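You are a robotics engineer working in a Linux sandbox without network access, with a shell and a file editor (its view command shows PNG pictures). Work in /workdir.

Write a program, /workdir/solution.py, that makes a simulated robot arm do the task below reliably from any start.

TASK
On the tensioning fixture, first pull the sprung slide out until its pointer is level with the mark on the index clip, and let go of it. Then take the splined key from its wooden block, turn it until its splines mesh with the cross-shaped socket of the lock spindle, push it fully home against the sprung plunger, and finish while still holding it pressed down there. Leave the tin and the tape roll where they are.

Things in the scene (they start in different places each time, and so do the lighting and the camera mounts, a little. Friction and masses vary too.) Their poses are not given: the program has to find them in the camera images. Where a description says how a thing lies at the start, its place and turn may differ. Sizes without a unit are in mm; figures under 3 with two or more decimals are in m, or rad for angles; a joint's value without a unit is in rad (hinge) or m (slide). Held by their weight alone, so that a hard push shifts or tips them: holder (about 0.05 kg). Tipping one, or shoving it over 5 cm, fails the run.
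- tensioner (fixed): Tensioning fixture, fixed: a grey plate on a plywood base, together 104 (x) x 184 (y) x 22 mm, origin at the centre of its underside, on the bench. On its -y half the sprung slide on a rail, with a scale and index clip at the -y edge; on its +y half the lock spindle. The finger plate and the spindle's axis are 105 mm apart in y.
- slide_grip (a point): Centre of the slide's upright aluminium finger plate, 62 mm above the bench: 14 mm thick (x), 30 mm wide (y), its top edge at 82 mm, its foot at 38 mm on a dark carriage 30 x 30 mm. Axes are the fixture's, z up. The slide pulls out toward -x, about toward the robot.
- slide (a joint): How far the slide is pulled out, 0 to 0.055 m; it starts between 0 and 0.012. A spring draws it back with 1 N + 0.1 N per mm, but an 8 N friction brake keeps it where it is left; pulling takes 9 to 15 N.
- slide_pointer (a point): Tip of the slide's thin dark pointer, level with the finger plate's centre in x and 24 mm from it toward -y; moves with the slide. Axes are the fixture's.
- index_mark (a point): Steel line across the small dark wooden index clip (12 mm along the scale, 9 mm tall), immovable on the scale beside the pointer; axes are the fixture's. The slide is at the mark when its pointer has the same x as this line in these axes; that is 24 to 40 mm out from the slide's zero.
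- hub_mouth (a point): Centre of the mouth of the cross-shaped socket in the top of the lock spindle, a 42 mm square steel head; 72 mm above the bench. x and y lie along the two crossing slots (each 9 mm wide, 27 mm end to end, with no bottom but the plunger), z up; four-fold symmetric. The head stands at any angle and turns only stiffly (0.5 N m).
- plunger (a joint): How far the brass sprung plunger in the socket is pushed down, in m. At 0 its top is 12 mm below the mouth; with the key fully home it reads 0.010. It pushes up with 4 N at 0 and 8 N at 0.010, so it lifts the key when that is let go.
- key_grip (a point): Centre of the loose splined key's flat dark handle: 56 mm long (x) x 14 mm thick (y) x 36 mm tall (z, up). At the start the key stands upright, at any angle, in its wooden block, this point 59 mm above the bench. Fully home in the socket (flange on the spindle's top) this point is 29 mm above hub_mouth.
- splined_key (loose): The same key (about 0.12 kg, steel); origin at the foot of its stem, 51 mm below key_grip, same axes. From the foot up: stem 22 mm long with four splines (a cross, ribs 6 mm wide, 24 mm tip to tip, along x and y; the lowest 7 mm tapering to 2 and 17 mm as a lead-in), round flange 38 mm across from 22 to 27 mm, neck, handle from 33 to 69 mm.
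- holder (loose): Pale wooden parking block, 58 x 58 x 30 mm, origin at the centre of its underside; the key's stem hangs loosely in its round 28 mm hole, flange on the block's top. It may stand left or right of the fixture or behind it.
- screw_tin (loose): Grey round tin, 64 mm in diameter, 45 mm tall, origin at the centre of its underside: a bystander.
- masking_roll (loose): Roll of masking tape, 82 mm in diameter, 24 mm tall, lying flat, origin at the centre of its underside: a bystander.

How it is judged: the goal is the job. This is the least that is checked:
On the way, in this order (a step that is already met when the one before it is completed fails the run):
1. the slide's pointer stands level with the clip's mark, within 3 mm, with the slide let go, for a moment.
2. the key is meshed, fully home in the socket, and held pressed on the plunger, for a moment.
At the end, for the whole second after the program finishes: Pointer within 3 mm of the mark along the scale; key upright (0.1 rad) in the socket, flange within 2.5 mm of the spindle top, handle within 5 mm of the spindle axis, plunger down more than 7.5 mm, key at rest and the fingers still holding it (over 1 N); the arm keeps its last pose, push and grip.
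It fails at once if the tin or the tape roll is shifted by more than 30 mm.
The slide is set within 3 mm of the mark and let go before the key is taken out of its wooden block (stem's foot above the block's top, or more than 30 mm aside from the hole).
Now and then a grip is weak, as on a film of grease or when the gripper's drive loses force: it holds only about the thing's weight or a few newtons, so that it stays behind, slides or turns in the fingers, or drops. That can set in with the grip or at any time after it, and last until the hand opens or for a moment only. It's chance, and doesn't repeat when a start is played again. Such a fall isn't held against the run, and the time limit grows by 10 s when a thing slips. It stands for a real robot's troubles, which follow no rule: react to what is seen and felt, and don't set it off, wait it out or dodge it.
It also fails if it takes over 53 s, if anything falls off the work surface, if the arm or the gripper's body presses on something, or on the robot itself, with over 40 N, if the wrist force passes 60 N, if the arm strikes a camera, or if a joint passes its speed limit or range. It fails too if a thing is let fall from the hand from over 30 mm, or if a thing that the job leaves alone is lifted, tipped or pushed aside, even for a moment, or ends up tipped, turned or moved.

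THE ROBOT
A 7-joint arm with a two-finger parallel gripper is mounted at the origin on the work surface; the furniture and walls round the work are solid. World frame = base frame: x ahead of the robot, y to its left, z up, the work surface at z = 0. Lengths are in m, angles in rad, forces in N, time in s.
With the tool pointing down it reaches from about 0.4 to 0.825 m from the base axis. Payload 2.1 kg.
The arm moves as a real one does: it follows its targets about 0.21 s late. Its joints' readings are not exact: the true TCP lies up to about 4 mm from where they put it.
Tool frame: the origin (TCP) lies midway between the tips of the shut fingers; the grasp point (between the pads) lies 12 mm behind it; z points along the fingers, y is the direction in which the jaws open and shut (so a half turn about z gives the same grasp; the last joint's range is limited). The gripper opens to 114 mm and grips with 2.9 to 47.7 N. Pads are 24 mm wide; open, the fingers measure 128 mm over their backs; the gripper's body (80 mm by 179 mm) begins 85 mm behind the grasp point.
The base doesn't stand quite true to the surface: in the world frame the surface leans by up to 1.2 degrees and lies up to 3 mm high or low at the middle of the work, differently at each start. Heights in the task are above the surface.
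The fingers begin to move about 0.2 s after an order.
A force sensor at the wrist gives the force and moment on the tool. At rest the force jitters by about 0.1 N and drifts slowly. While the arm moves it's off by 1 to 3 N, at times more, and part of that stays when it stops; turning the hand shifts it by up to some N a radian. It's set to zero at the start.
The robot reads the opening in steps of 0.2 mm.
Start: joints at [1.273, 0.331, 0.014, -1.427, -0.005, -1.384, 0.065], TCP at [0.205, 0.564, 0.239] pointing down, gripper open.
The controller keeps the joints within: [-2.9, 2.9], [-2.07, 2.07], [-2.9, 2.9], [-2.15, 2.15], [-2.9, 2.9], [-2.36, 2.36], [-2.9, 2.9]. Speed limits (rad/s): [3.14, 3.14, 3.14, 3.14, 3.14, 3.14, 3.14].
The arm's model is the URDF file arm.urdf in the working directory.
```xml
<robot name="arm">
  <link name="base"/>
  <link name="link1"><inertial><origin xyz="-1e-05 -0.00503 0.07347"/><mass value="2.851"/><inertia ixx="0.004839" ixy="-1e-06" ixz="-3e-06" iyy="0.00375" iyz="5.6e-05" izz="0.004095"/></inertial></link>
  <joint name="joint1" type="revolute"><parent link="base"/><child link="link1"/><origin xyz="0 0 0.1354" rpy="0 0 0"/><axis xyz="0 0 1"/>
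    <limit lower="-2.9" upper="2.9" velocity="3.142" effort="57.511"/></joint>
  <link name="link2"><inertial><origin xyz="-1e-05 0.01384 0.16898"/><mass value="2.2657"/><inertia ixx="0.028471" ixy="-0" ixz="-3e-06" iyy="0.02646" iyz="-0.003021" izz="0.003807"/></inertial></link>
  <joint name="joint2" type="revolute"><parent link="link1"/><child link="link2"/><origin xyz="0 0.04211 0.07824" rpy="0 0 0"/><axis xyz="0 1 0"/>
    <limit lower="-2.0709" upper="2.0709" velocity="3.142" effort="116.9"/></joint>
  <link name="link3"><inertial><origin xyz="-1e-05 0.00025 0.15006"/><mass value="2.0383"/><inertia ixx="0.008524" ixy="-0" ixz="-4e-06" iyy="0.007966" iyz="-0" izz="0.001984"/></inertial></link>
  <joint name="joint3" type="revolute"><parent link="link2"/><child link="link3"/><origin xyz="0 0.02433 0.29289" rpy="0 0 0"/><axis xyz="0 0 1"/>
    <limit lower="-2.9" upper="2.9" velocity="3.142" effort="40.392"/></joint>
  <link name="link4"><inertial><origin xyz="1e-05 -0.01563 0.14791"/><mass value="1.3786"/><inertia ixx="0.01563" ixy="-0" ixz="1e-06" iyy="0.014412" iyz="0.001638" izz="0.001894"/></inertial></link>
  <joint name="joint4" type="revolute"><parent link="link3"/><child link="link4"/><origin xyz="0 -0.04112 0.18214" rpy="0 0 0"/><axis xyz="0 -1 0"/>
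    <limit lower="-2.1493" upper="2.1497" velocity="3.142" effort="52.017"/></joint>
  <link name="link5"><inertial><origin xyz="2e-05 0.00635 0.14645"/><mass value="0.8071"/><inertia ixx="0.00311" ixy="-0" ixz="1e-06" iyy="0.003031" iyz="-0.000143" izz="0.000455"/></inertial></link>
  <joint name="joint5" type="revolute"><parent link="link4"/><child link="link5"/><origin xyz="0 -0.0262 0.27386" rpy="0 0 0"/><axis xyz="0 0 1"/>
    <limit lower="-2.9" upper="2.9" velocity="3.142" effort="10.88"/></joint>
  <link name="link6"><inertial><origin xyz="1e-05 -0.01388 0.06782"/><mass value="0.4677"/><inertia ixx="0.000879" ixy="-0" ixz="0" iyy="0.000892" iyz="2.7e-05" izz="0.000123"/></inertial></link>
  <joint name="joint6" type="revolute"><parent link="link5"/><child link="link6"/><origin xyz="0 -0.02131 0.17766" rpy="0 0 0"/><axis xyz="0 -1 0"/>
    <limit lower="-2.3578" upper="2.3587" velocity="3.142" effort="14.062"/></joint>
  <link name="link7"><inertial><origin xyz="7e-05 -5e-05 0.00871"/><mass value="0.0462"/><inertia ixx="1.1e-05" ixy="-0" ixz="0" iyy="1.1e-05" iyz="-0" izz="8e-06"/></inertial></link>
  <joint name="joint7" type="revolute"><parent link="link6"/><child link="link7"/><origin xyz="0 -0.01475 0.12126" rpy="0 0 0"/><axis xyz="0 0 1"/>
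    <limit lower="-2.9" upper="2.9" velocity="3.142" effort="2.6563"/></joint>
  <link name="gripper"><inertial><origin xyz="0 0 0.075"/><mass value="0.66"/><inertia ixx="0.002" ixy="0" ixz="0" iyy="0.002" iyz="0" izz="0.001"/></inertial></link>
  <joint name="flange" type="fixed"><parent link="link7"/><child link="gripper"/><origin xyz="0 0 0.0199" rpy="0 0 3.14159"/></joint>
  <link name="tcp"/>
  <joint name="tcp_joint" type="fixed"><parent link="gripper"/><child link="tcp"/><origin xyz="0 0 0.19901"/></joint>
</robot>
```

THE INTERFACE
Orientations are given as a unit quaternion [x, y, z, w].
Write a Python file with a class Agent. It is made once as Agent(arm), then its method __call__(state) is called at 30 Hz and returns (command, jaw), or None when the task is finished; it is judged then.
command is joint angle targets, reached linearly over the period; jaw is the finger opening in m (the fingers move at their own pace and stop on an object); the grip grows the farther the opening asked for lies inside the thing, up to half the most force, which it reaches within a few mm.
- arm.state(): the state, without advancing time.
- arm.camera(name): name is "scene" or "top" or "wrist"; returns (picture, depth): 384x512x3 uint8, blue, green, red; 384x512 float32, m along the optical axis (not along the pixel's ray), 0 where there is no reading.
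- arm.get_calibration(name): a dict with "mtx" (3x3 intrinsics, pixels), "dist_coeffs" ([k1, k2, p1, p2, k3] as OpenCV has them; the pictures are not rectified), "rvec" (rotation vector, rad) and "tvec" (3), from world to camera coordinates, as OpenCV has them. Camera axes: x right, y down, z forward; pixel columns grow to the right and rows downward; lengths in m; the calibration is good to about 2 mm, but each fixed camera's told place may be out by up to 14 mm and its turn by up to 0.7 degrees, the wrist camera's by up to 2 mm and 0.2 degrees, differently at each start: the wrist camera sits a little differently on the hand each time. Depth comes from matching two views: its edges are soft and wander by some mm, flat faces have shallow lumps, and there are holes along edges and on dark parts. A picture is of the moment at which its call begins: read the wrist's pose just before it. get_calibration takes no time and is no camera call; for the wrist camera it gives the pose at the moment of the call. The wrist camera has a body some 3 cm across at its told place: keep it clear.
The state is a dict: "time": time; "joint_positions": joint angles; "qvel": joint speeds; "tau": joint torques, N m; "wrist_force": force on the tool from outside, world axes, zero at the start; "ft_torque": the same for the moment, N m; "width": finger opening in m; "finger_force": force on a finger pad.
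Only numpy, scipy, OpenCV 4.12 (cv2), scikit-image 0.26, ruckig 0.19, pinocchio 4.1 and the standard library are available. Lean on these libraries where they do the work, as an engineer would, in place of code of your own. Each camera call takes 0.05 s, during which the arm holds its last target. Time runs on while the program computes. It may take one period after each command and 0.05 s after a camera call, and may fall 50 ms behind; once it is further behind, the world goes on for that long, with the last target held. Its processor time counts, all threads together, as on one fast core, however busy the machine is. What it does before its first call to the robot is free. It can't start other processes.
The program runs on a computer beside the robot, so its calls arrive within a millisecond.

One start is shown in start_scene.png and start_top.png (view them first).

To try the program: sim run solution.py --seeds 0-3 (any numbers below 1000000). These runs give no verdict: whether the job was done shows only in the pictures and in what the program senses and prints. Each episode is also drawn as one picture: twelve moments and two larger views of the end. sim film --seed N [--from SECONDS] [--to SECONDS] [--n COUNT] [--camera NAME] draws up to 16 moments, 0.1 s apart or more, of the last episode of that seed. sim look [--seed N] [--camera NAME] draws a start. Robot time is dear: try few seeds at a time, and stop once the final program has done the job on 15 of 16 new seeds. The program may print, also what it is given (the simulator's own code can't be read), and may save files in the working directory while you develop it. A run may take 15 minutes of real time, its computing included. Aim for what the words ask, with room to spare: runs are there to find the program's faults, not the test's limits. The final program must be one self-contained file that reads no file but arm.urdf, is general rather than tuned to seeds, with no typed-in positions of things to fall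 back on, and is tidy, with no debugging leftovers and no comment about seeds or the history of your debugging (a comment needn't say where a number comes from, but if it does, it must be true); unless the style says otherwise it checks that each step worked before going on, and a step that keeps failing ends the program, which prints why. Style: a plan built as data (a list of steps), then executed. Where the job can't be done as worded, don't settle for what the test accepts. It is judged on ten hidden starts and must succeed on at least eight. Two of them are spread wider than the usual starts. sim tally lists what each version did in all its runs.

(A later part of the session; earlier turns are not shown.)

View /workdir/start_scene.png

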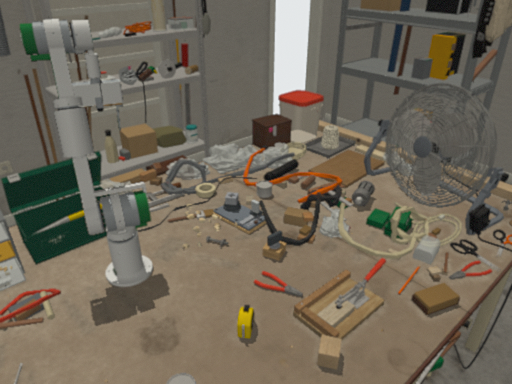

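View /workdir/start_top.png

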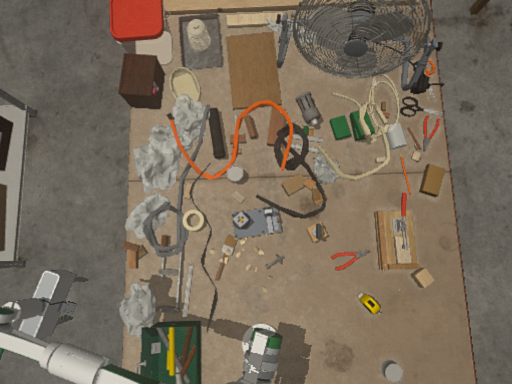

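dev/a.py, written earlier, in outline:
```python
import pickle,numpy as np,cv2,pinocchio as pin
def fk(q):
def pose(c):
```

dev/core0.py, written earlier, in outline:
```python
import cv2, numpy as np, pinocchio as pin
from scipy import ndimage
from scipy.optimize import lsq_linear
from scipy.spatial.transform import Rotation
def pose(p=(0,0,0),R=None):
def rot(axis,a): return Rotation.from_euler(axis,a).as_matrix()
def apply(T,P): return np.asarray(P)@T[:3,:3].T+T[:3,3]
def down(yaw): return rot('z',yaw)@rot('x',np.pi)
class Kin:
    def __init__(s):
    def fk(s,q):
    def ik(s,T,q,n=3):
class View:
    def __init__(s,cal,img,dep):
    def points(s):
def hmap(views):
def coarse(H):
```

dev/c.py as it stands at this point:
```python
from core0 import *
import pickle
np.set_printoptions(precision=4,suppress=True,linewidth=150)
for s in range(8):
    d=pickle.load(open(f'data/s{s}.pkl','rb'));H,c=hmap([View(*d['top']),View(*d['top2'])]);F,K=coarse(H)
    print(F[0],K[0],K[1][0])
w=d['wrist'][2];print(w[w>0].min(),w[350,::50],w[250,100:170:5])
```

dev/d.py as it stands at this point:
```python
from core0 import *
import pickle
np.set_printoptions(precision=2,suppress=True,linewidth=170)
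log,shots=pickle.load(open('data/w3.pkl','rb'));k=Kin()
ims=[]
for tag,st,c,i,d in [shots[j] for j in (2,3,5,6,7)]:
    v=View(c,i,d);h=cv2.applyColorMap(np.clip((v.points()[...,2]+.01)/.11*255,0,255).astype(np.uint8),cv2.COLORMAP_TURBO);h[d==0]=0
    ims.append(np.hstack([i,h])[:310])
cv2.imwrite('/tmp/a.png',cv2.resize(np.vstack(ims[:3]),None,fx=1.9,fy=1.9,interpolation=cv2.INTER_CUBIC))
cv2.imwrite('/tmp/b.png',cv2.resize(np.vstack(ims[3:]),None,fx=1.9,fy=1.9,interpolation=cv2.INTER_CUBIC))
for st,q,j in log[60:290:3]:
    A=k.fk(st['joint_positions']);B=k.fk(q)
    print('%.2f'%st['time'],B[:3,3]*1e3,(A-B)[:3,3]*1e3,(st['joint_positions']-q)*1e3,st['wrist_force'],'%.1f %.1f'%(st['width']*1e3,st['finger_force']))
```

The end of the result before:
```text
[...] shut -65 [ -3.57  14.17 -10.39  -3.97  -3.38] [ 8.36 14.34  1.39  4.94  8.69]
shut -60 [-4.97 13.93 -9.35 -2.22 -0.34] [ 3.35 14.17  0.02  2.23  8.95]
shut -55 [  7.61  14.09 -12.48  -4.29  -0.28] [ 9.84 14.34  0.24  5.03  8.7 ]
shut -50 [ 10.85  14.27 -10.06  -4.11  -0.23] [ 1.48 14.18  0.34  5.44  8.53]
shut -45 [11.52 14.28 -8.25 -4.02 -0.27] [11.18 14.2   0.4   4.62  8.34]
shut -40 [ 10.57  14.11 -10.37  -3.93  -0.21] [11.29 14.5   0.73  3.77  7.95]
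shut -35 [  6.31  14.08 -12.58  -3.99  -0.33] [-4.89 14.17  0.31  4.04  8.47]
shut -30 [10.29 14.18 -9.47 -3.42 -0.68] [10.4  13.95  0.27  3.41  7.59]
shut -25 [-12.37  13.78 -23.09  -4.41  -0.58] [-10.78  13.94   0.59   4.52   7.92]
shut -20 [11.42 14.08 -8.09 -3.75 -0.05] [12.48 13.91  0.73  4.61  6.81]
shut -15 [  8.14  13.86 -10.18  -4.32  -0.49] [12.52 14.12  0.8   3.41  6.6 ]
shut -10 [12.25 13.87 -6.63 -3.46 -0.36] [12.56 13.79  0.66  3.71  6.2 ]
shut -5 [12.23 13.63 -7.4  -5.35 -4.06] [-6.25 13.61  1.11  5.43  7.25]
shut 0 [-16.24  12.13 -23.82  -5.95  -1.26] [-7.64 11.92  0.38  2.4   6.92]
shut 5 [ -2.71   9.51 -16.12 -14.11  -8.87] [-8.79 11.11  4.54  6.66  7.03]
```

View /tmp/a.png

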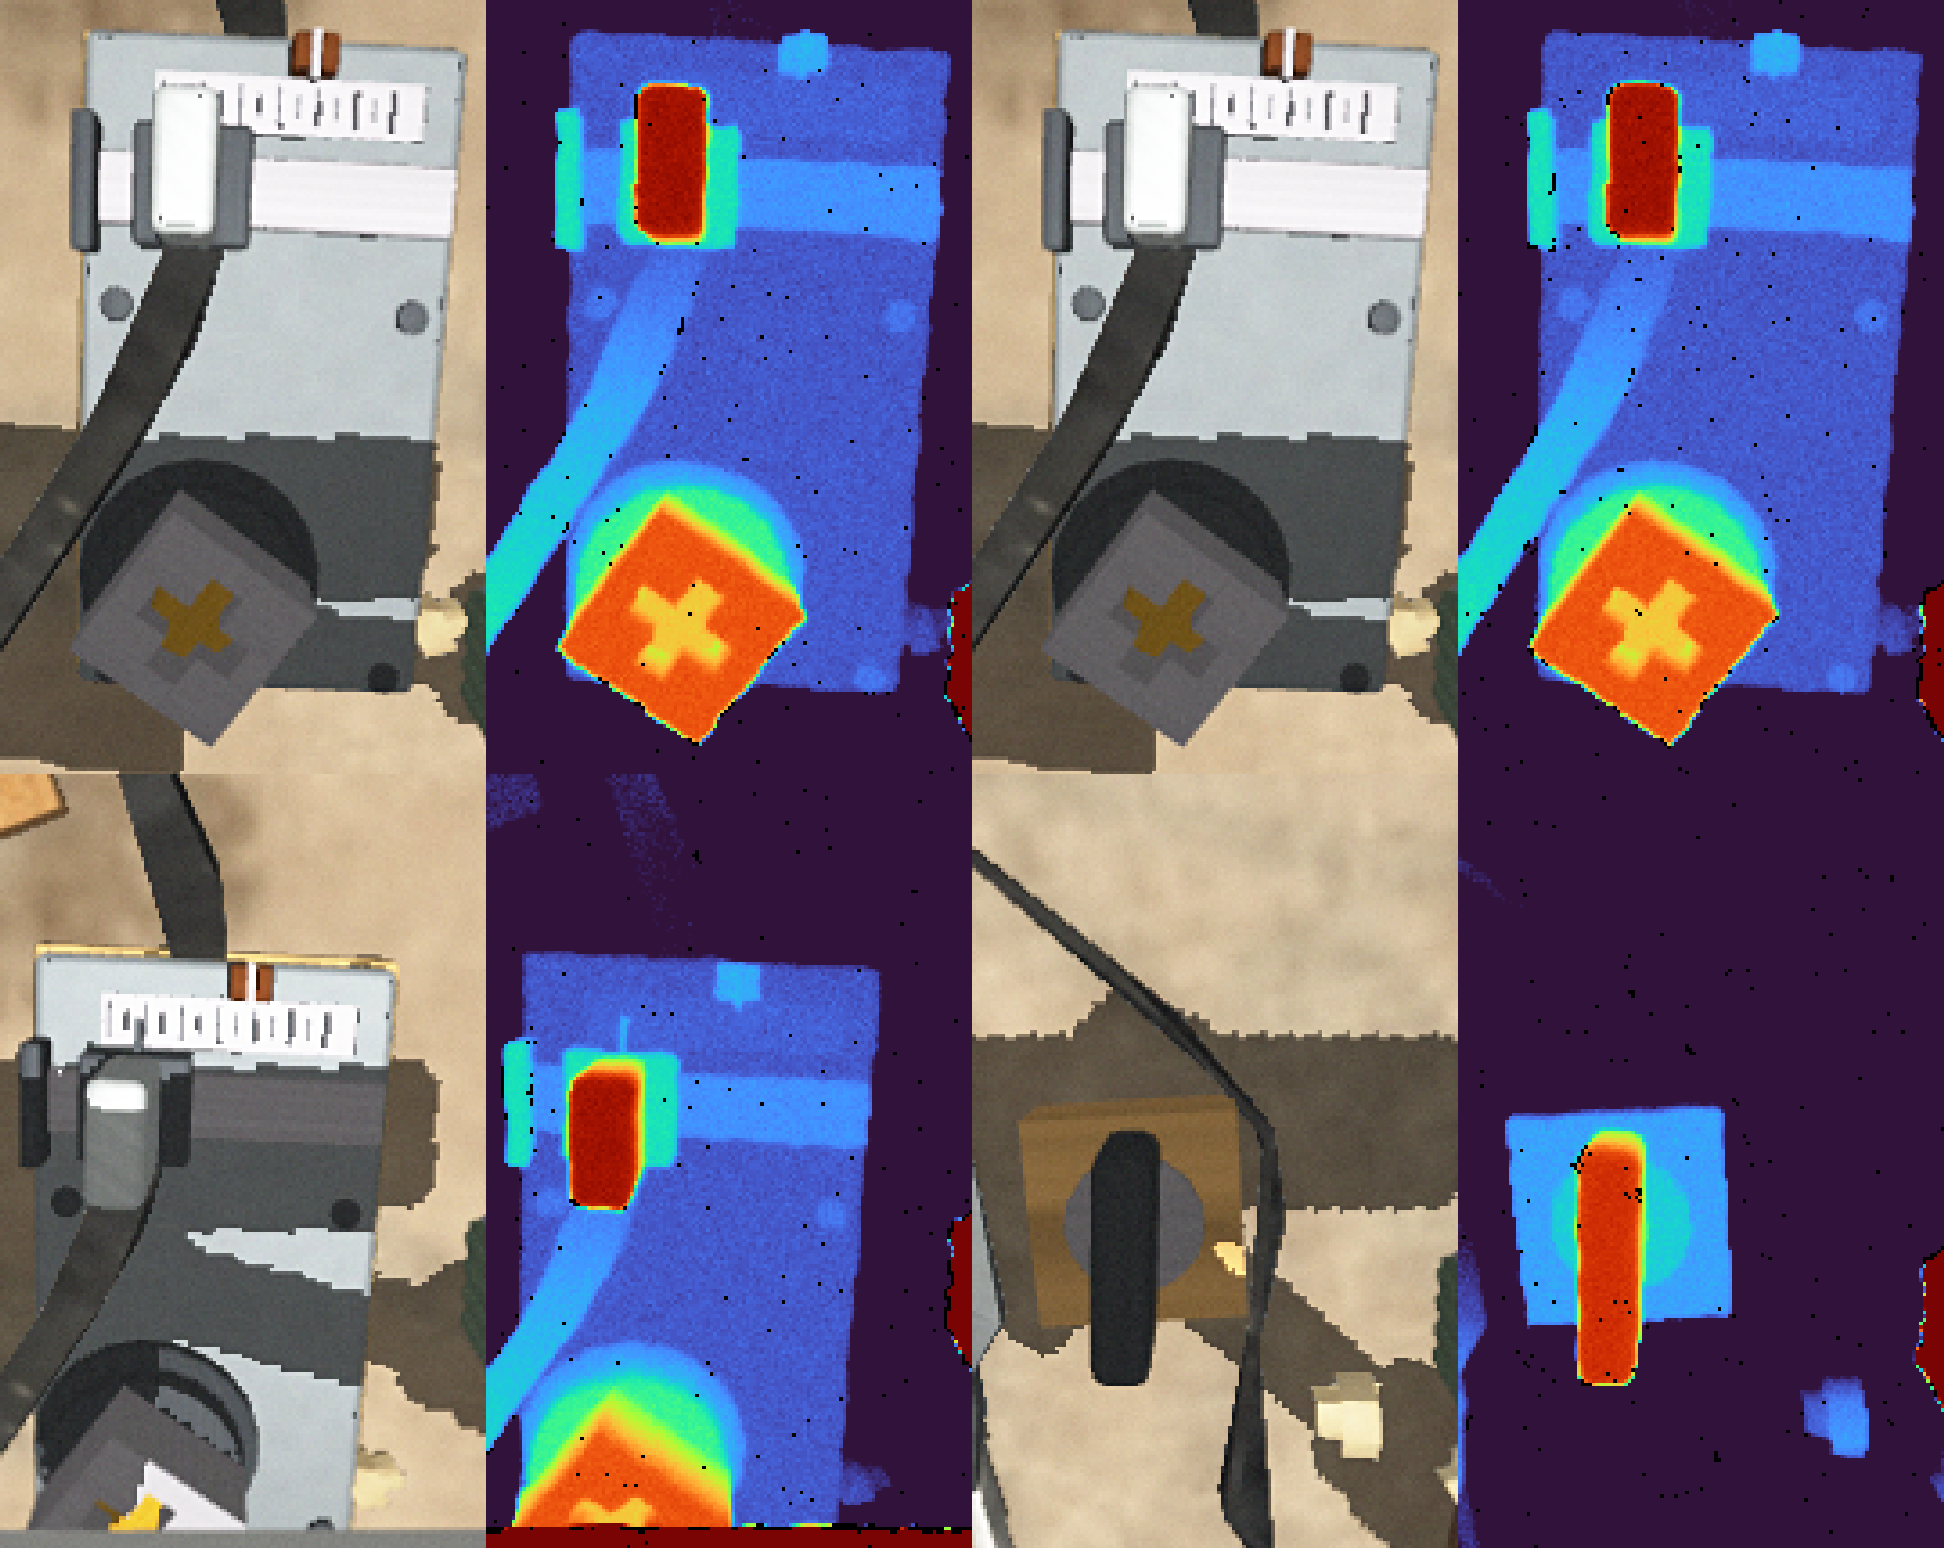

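```bash
cd /workdir; cat > dev/part1.py <<'E'
"""Set the tensioner's slide to the index mark, then press the splined key home.

The job is the list PLAN at the end of the file. Each step is a generator that
yields once per control period and raises StepFailed when its own check fails.
Poses are 4x4 matrices in the world frame unless their name says otherwise.
"""
from collections import Counter, deque
from dataclasses import dataclass
from typing import Callable

import cv2
import numpy as np
import pinocchio as pin
import ruckig
from scipy import ndimage
from scipy.optimize import least_squares, lsq_linear
from scipy.spatial.transform import Rotation
from scipy.special import expit

cv2.setNumThreads(1)

MM = 1e-3
PERIOD = 1 / 30

# Fixture. Its frame here lies on the bench under the spindle, with the fixture's axes.
PLATE_SIZE = (100 * MM, 180 * MM)
PLATE_TOP = (-18 * MM, -55 * MM, 22 * MM)
HEAD_SIZE = (42 * MM, 42 * MM)
SLOT_SIZE = (27 * MM, 9 * MM)
MOUTH_HEIGHT = 72 * MM
SLIDE_SIZE = (14 * MM, 30 * MM)
SLIDE_Y = -105 * MM
SLIDE_TOP = 82 * MM
CLIP_Y = -138 * MM
CLIP_TOP = 31 * MM

# Key. Its frame here is key_grip, the centre of the handle.
HANDLE_SIZE = (56 * MM, 14 * MM, 36 * MM)
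HANDLE_TOP = 18 * MM
KEY_FOOT = 51 * MM
KEY_PARKED = 59 * MM
KEY_HOME = 29 * MM
BLOCK_SIZE = (58 * MM, 58 * MM)
BLOCK_TOP = 30 * MM

# Hand.
PAD_WIDTH = 24 * MM
JAW_WIDE = 114 * MM
JAW_AJAR = 40 * MM
JAW_SHUT = 0.0


class StepFailed(Exception):
    """A step's check did not pass; the message says why."""


def require(condition, reason):
    if not condition:
        raise StepFailed(reason)


# ---------------------------------------------------------------- geometry

def shift(x=0.0, y=0.0, z=0.0):
    pose = np.eye(4)
    pose[:3, 3] = x, y, z
    return pose


def turn(x=0.0, y=0.0, z=0.0):
    """The pose turned by the rotation vector (x, y, z)."""
    pose = np.eye(4)
    pose[:3, :3] = pin.exp3(np.array([x, y, z], float))
    return pose


def transform(pose, points):
    return points @ pose[:3, :3].T + pose[:3, 3]


def local(pose, points):
    """World points in the frame of the pose."""
    return (points - pose[:3, 3]) @ pose[:3, :3]


def between(frame, pose):
    """The pose as seen from the frame."""
    return np.linalg.inv(frame) @ pose


def angle_between(a, b):
    return np.arctan2(np.linalg.norm(np.cross(a, b)), a @ b)


def box_distance(points, size):
    """Signed distance from a centred rectangle or box, negative inside."""
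    beyond = np.abs(points) - np.asarray(size) / 2
    return np.linalg.norm(np.maximum(beyond, 0), axis=-1) + np.minimum(beyond.max(-1), 0)


def rectangle(size):
    return lambda xy: box_distance(xy, size[:2])


def head_outline(xy):
    """Signed distance from the spindle's top face: a square less the cross."""
    cross = np.minimum(box_distance(xy, SLOT_SIZE), box_distance(xy, SLOT_SIZE[::-1]))
    return np.maximum(box_distance(xy, HEAD_SIZE), -cross)


TOOL_DOWN = turn(x=np.pi)


# -------------------------------------------------------------- perception

class View:
    """One picture, with its depth turned into world points (NaN where there is none)."""

    rays = {}

    def __init__(self, calibration, picture, depth, correction=np.zeros(3)):
        self.picture, self.depth = picture, depth
        self.matrix = np.array(calibration["mtx"], float)
        self.distortion = np.array(calibration["dist_coeffs"], float)
        told = shift(*np.ravel(calibration["tvec"])) @ turn(*np.ravel(calibration["rvec"]))
        self.pose = shift(*correction) @ np.linalg.inv(told)
        lens = self.matrix.tobytes()
        if lens not in self.rays:
            pixels = np.dstack(np.indices(depth.shape, float)[::-1]).reshape(-1, 1, 2)
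            flat = cv2.undistortPoints(pixels, self.matrix, self.distortion)
            self.rays[lens] = np.dstack([flat.reshape(*depth.shape, 2), np.ones(depth.shape)])
        self.grid = transform(self.pose, self.rays[lens] * np.where(depth > 0, depth, np.nan)[..., None])
        self.points = self.grid[depth > 0]

    def sample(self, image, points):
        """The image's values where a 2-D array of world points appears in it."""
        pixels = cv2.projectPoints(local(self.pose, points).reshape(-1, 3), np.zeros(3), np.zeros(3),
                                   self.matrix, self.distortion)[0]
        return cv2.remap(image, pixels.reshape(*points.shape[:2], 2).astype(np.float32), None,
                         cv2.INTER_LINEAR)


def fit_bench(points, noise):
    """A frame on the bench under the robot's base, z along the bench's normal."""
    points = points[::11]
    terms = np.c_[points[:, :2], np.ones(len(points))]
    plane = np.zeros(3)
    for band in np.r_[np.geomspace(35 * MM, noise, 8), noise, noise]:
        near = np.abs(points[:, 2] - terms @ plane) < band
        require(near.sum() > 500, "the bench is not in view")
        plane = np.linalg.lstsq(terms[near], points[near, 2], rcond=None)[0]
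    return shift(z=plane[2]) @ turn(x=plane[1], y=-plane[0])


class HeightMap:
    """Heights above the bench over the arm's reach, for rough searches by shape."""

    CELL = 3 * MM
    CORNER = np.array([0.15, -0.6])
    SHAPE = (240, 400)

    def __init__(self, points, bench):
        self.bench = bench
        points = local(bench, points)
        cells = np.rint((points[:, :2] - self.CORNER) / self.CELL).astype(int)
        inside = ((cells >= 0) & (cells < self.SHAPE)).all(1)
        index = np.ravel_multi_index(cells[inside].T, self.SHAPE)
        total, count = (
            cv2.GaussianBlur(np.bincount(index, w, np.prod(self.SHAPE)).reshape(self.SHAPE), (0, 0), 0.6)
            for w in (points[inside, 2], np.ones(len(index))))
        self.heights = total / np.where(count > 0.01, count, np.nan)

    def search(self, parts, radius, angles, count=3):
        """The best few poses of a shape made of parts (region, lowest, highest).

        Each part scores the share of its region whose height lies in its band.
        """
        span = np.arange(-round(radius / self.CELL), round(radius / self.CELL) + 1) * self.CELL
        offsets = np.dstack(np.meshgrid(span, span, indexing="ij"))
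        scores = np.zeros((len(angles), *self.SHAPE), np.float32)
        for region, lowest, highest in parts:
            band = ((self.heights > lowest) & (self.heights < highest)).astype(np.float32)
            for score, angle in zip(scores, angles):
                kernel = region(offsets @ turn(z=angle)[:2, :2]).astype(np.float32)
                score += cv2.filter2D(band, -1, kernel / kernel.sum() / len(parts),
                                      borderType=cv2.BORDER_CONSTANT)
        best, poses = scores.max(0), []
        while len(poses) < count and best.max() > 0.6:
            i, j = np.unravel_index(best.argmax(), self.SHAPE)
            poses.append(self.bench @ shift(*self.CORNER + self.CELL * np.array([i, j]))
                         @ turn(z=angles[scores[:, i, j].argmax()]))
            DBG('search', best.max(), poses[-1][:2, 3], angles[scores[:, i, j].argmax()])
            cv2.circle(best, (int(j), int(i)), 15, 0, -1)
        return poses

    def find_fixture(self):
        def plate(xy):
            return box_distance(xy - PLATE_TOP[:2], PLATE_SIZE)

        def slide(xy):
            return box_distance(xy - (0, SLIDE_Y), SLIDE_SIZE)

        def axis(xy):
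            return np.linalg.norm(xy, axis=-1)

        return self.search([
            (lambda xy: axis(xy) < 20 * MM, 52 * MM, 85 * MM),
            (lambda xy: slide(xy) < 0, 32 * MM, 95 * MM),
            (lambda xy: (plate(xy) < 0) & (axis(xy) > 35 * MM) & (slide(xy) > 12 * MM), 14 * MM, 35 * MM),
            (lambda xy: np.abs(plate(xy) - 8 * MM) < 5 * MM, -12 * MM, 12 * MM),
        ], 175 * MM, np.arange(-1.0, 1.01, 0.1))

    def find_parked_key(self):
        handle = rectangle(HANDLE_SIZE)

        def axis(xy):
            return np.linalg.norm(xy, axis=-1)

        return self.search([
            (lambda xy: handle(xy) < -2 * MM, 60 * MM, 90 * MM),
            (lambda xy: (axis(xy) < 28 * MM) & (xy[..., 1] > 12 * MM), 22 * MM, 43 * MM),
            (lambda xy: (axis(xy) < 28 * MM) & (xy[..., 1] < -12 * MM), 22 * MM, 43 * MM),
            (lambda xy: np.abs(axis(xy) - 47 * MM) < 4 * MM, -12 * MM, 18 * MM),
        ], 52 * MM, np.arange(18) * np.pi / 18)


def find_face(view, guess, size, reach):
    """The level face of this size nearest to the guess, roughly, turned as little as may be."""
    points = local(guess, view.grid)
    level = (np.abs(points[..., 2]) < 4 * MM) & (np.hypot(points[..., 0], points[..., 1]) < reach + max(size))
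    solid = cv2.morphologyEx(level.astype(np.uint8), cv2.MORPH_CLOSE, np.ones((5, 5)))
    count, labels = cv2.connectedComponents(cv2.morphologyEx(solid, cv2.MORPH_OPEN, np.ones((5, 5))))
    found = []
    for label in range(1, count):
        face = points[level & (labels == label)]
        if len(face) < 60:
            continue
        centre, sides, degrees = cv2.minAreaRect((face[:, :2] / MM).astype(np.float32))
        for quarter in range(-2, 3):
            if np.abs(np.roll(sides, quarter) * MM - size[:2]).max() < 7 * MM:
                found.append((np.hypot(*centre), abs(degrees + 90 * quarter), degrees + 90 * quarter,
                              *np.multiply(centre, MM), np.median(face[:, 2])))
    if not found:
        return None
    _, _, degrees, *place = min(found)
    return guess @ shift(*place) @ turn(z=np.radians(degrees))


def fit_outline(view, guess, outline, slack=3 * MM):
    """Slide and turn the guess in its own plane until the outline fits the face seen there.

    A pixel is on the face if its point is level with it and off the face if its
    ray goes on below; pixels that hide the face say nothing. None if the fit is poor.
    """
    if guess is None:
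        return None
    points, eye = local(guess, view.points), local(guess, view.pose[:3, 3])
    points = points[points[:, 2] < 3 * MM]
    xy = eye[:2] + (points[:, :2] - eye[:2]) * (eye[2] / (eye[2] - points[:, 2:]))
    on_face = points[:, 2] > -4 * MM

    def distance(move):
        return outline((xy - move[:2]) @ turn(z=move[2])[:2, :2])

    move = np.zeros(3)
    for band, blur in ((2 * slack, slack / 2), (4 * MM, 0.6 * MM)):
        near = np.flatnonzero(np.abs(distance(move)) < band)
        near = near[::len(near) // 8000 + 1]
        xy, on_face = xy[near], on_face[near]
        if min(on_face.sum(), (~on_face).sum()) < 50:
            return None
        move = least_squares(lambda m: expit(-distance(m) / blur) - on_face, move,
                             x_scale=[MM, MM, 0.03], ftol=1e-4, max_nfev=20).x
    inside = distance(move) < 0
    DBG('outline', move * [1e3, 1e3, 57.3], on_face[inside].mean(), on_face[~inside].mean(), len(xy))
    if on_face[inside].sum() <= 0.6 * inside.sum() or on_face[~inside].sum() >= 0.35 * (~inside).sum():
        return None
    return guess @ shift(*move[:2]) @ turn(z=move[2])


def find_mark(view, fixture):
    """The fixture x of the steel line between the two brown halves of the index clip."""
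    step = 0.2 * MM
    x, y = np.meshgrid(np.arange(-62 * MM, 2 * MM, step), CLIP_Y + np.linspace(-3 * MM, 3 * MM, 7))
    strip = transform(fixture, np.dstack([x, y, np.full_like(x, CLIP_TOP)]))
    blue, _, red = view.sample(view.picture.astype(np.float32), strip).mean(0).T
    brown = (red - blue) / (red + blue + 10)
    away = np.abs(np.arange(-45, 46) * step)
    halves = (away > 1 * MM) & (away < 6 * MM)
    match = ndimage.correlate1d(brown, halves / halves.sum() - ~halves / (~halves).sum())
    require(match.max() > 0.1, "the index clip is not seen on the scale")
    middle = np.abs(x[0] - x[0, match.argmax()]) < 3 * MM
    line = np.maximum(blue[middle] - blue[middle].mean(), 0)
    require(line.max() > 3, "the line on the index clip is not seen")
    DBG('mark', match.max(), x[0, match.argmax()] * 1e3, np.average(x[0, middle], weights=line) * 1e3, line.max())
    return np.average(x[0, middle], weights=line)


def find_slide(view, fixture):
    """The fixture x of the finger plate's centre, which is also that of the pointer."""
    guess = fixture @ shift(-15 * MM, SLIDE_Y, SLIDE_TOP)
    top = fit_outline(view, find_face(view, guess, SLIDE_SIZE, 35 * MM), rectangle(SLIDE_SIZE))
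    require(top is not None, "the slide's finger plate is not seen")
    return between(fixture, top)[0, 3]


def camera_mount_error(view, tool, opening):
    """How far, in tool axes, the open fingers appear from where they are."""
    points = local(tool, view.points)
    points = points[(np.abs(points[:, 2] + 30 * MM) < 20 * MM) & (np.abs(points[:, 0]) < 20 * MM)]
    fronts, pads = [], []
    for side in (-1, 1):
        beyond_pad = side * points[:, 1] - opening / 2
        front = points[(np.abs(beyond_pad - 4 * MM) < 1.5 * MM) & (points[:, 0] > 7 * MM), 0]
        pad = points[(np.abs(beyond_pad) < 4 * MM) & (np.abs(points[:, 0] - 2 * MM) < 6 * MM), 1]
        require(min(len(front), len(pad)) > 30, "the wrist camera does not see the fingers")
        fronts.append(np.median(front))
        pads.append(np.median(pad))
    return np.array([np.mean(fronts) - PAD_WIDTH / 2, np.mean(pads), 0])


def find_key_in_hand(view, tool):
    """The key's pose in the tool frame, from the handle's top edge between the pads."""
    points = local(tool, view.points)
    profile = points[(np.abs(points[:, 1] + 1.5 * MM) < 3 * MM) & (np.abs(points[:, 0]) < 50 * MM)
                     & (np.abs(points[:, 2] + 20 * MM) < 40 * MM)][:, ::2]
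    if len(profile) < 150:
        return None
    pitches = np.radians(np.arange(-45, 46, 2))
    depths = profile @ [np.sin(pitches), np.cos(pitches)]
    levels = np.arange(-55 * MM, 5 * MM, MM)
    votes = np.array([np.histogram(d, levels)[0] for d in depths.T])
    i, j = np.unravel_index((votes[:, 1:] + votes[:, :-1]).argmax(), (len(pitches), len(levels) - 2))
    edge = profile[np.abs(depths[:, i] - levels[j + 1]) < 1.5 * MM]
    dx, dz, x, z = cv2.fitLine((edge / MM).astype(np.float32), cv2.DIST_HUBER, 0, 0.01, 0.001).ravel()
    top = shift(x * MM, 0, z * MM) @ turn(y=-np.arctan(dz / dx)) @ TOOL_DOWN
    along, _, above = local(top, np.insert(profile, 1, 0, axis=1)).T
    ends = np.percentile(along[np.abs(above) < 2.5 * MM], [0.5, 99.5])
    DBG('inhand ends', ends * 1e3, np.ptp(ends) * 1e3, len(edge))
    if abs(np.ptp(ends) - HANDLE_SIZE[0]) > 6 * MM:
        return None
    return top @ shift(ends.mean(), 0, -HANDLE_TOP)
E
cat > dev/t1.py <<'E'
exec(open('dev/part1.py').read())
import pickle,time
from core0 import Kin
np.set_printoptions(precision=3,suppress=True,linewidth=170)
def DBG(*a): print('    ',*a)
k=Kin()
for s in range(8):
    d=pickle.load(open(f'data/s{s}.pkl','rb'));t=time.time()
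    P=np.concatenate([View(*d[n]).points for n in('top','top2')]);P=P[(np.hypot(P[:,0],P[:,1])<.9)&(P[:,0]>.1)]
    H=HeightMap(P,fit_bench(P,5*MM));F=H.find_fixture();K=H.find_parked_key();print(s,time.time()-t)
    print(camera_mount_error(View(*d['wrist']),k.fk(d['state']['joint_positions']),d['state']['width'])*1e3)
    if s==3:F3,K3=F[0],K[0]
log,shots=pickle.load(open('data/w3.pkl','rb'))
def on(b,p):
    r=between(b,p);return b@shift(*r[:2,3])@turn(z=np.arctan2(r[1,0],r[0,0]))
def sh(T):return T[:3,3]*1e3,np.degrees(np.arctan2(T[1,0],T[0,0]))
for tag,st,c,i,d in shots[2:]:
    t=time.time();v=View(c,i,d);b=fit_bench(v.points,2*MM);print(tag,time.time()-t)
    if tag in('over','hub'):
        g=on(b,F3);hub=fit_outline(v,find_face(v,g@shift(z=MOUTH_HEIGHT),HEAD_SIZE,.04),head_outline);print(sh(hub))
        g=g@shift(*between(g,hub)[:2,3]);pl=fit_outline(v,g@shift(*PLATE_TOP),rectangle(PLATE_SIZE),10*MM);print(sh(pl),between(pl,hub)[:3,3]*1e3)
        fx=pl@shift(*between(pl,hub)[:2,3],-PLATE_TOP[2])
    if tag in('over','hub','slide'): print(find_mark(v,fx),find_slide(v,fx),time.time()-t)
    if tag=='shut':print(find_mark(v,fx))
    if tag=='key':
        g=on(b,K3);h=fit_outline(v,find_face(v,g@shift(z=.077),HANDLE_SIZE,.04),rectangle(HANDLE_SIZE));print(sh(h))
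E
OMP_NUM_THREADS=1 python3 dev/t1.py
```

```text
     search 0.948574 [ 0.489 -0.015] -0.20000000000000018
     search 0.6812911 [ 0.681 -0.165] -1.0
     search 0.67246515 [0.69  0.327] 0.8999999999999995
     search 0.9366975 [ 0.642 -0.048] 0.8726646259971648
     search 0.7462121 [ 0.411 -0.294] 0.6981317007977318
     search 0.7403514 [ 0.471 -0.123] 1.0471975511965976
0 0.7216413021087646
[ 0.242 -0.014  0.   ]
     search 0.96655273 [0.432 0.12 ] 0.19999999999999973
     search 0.67934453 [ 0.663 -0.144] -0.9
     search 0.67476064 [ 0.666 -0.24 ] -0.7000000000000001
     search 0.9438239 [0.462 0.249] 0.6981317007977318
     search 0.75098747 [0.456 0.015] 1.7453292519943295
     search 0.6941047 [ 0.372 -0.243] 2.0943951023931953
1 0.6897261142730713
[ 0.306 -1.382  0.   ]
     search 0.9419887 [ 0.468 -0.036] -0.1000000000000002
     search 0.6904932 [ 0.684 -0.159] -0.9
     search 0.6840524 [ 0.687 -0.258] -0.7000000000000001
     search 0.98142415 [0.495 0.192] 0.0
     search 0.737792 [ 0.459 -0.15 ] 1.2217304763960306
     search 0.7280702 [ 0.606 -0.009] 0.0
2 0.6795296669006348
[ 0.048 -0.239  0.   ]
     search 0.9499421 [ 0.471 -0.057] -2.220446049250313e-16
     search 0.6846302 [ 0.672 -0.171] -0.9
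     search 0.6835834 [ 0.678 -0.27 ] -0.7000000000000001
     search 0.95884174 [0.411 0.21 ] 2.792526803190927
     search 0.76896894 [ 0.474 -0.171] 1.5707963267948966
     search 0.74242425 [0.66 0.  ] 1.9198621771937623
3 0.6983010768890381
[ 1.586 -0.374  0.   ]
     search 0.9607049 [0.459 0.054] -0.20000000000000018
     search 0.69252294 [ 0.66  -0.156] -0.9
     search 0.6835052 [ 0.663 -0.258] -0.7000000000000001
     search 0.93435323 [ 0.453 -0.174] 0.5235987755982988
     search 0.6969383 [ 0.441 -0.051] 1.5707963267948966
     search 0.6785876 [ 0.783 -0.339] 1.7453292519943295
4 0.6822106838226318
[ 1.861 -0.618  0.   ]
     search 0.9540177 [0.456 0.084] -2.220446049250313e-16
     search 0.707441 [0.513 0.351] -0.7000000000000001
     search 0.6912672 [ 0.672 -0.261] -0.7000000000000001
     search 0.9532073 [0.447 0.285] 1.5707963267948966
     search 0.68034905 [0.765 0.066] 0.5235987755982988
     search 0.6541388 [ 0.462 -0.021] 1.7453292519943295
5 0.680532693862915
[2.918 0.014 0.   ]
     search 0.9446798 [ 0.438 -0.087] -2.220446049250313e-16
     search 0.6945489 [ 0.675 -0.165] -0.9
     search 0.6899661 [ 0.582 -0.21 ] 0.7999999999999996
     search 0.97064894 [0.36  0.216] 1.9198621771937623
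     search 0.7519417 [ 0.438 -0.201] 1.5707963267948966
     search 0.6897867 [ 0.576 -0.138] 1.7453292519943295
6 0.6752591133117676
[1.178 0.333 0.   ]
     search 0.98680174 [0.465 0.09 ] -0.1000000000000002
     search 0.70465136 [ 0.684 -0.258] -0.7000000000000001
     search 0.69196594 [ 0.678 -0.159] -0.9
     search 0.9459527 [0.456 0.252] 0.0
     search 0.75006324 [ 0.453 -0.024] 1.5707963267948966
     search 0.75 [0.636 0.027] 1.5707963267948966
7 0.6669166088104248
[ 1.159 -0.648  0.   ]
over 0.011127948760986328
     outline [ 0.421 -0.423 -0.057] 0.9213011542497377 0.02631578947368421 1941
(array([464.138, -48.271,  67.185]), np.float64(-32.602883214583436))
     outline [5.165 0.827 2.096] 0.6759581881533101 0.05394736842105263 1334
(array([ 452.105, -102.294,   17.053]), np.float64(2.0975389781734255)) [14.808 53.667 49.77 ]
     mark 0.42871183 -24.800000000000225 -25.07223295013055 121.96563
     outline [-0.146  0.421  1.618] 0.7799442896935933 0.0 860
-0.02507223295013055 0.004760337753770438 0.11855101585388184
hub 0.009221076965332031
     outline [ 0.357 -0.737  0.099] 0.9652173913043478 0.0673281360737066 2791
(array([464.024, -48.134,  67.198]), np.float64(-32.69712310119434))
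     outline [5.203 1.312 2.248] 0.7572614107883817 0.043154761904761904 1154
(array([ 452.017, -101.658,   17.006]), np.float64(2.249126386383867)) [14.893 53.145 49.819]
     mark 0.44426692 -25.000000000000224 -25.28447845690298 129.0076
     outline [-0.312  0.442 -0.703] 0.7909090909090909 0.0 1333
-0.02528447845690298 0.004389047407379998 0.11762833595275879
hub 0.00937199592590332
     outline [ 0.563 -0.974 -0.73 ] 0.9687272727272728 0.06276747503566334 2777
(array([464.126, -48.087,  67.136]), np.float64(-32.563754235095885))
     outline [5.176 1.293 2.169] 0.7181069958847737 0.03201219512195122 1142
(array([ 452.091, -101.636,   16.994]), np.float64(2.1704790691205686)) [14.848 53.184 49.775]
     mark 0.44535837 -25.000000000000224 -25.197646701075442 129.0528
     outline [-0.236  0.336 -0.674] 0.8181818181818182 0.0 1334
-0.02519764670107544 0.0044625597752925295 0.1148386001586914
slide 0.008900165557861328
     mark 0.46886128 -25.400000000000222 -25.386032673543056 135.755
     outline [-0.099 -0.45  -0.662] 0.851685393258427 0.0015698587127158557 1082
-0.025386032673543057 0.003980847023042966 0.030972957611083984
shut 0.00910186767578125
     mark 0.3911411 -25.200000000000223 -25.448115417778737 57.254974
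-0.02544811541777874
key 0.008830547332763672
     outline [-0.556  0.077  0.057] 0.7617689015691869 0.0 1599
(array([410.172, 217.213,  72.31 ]), np.float64(164.66285446430604))
```

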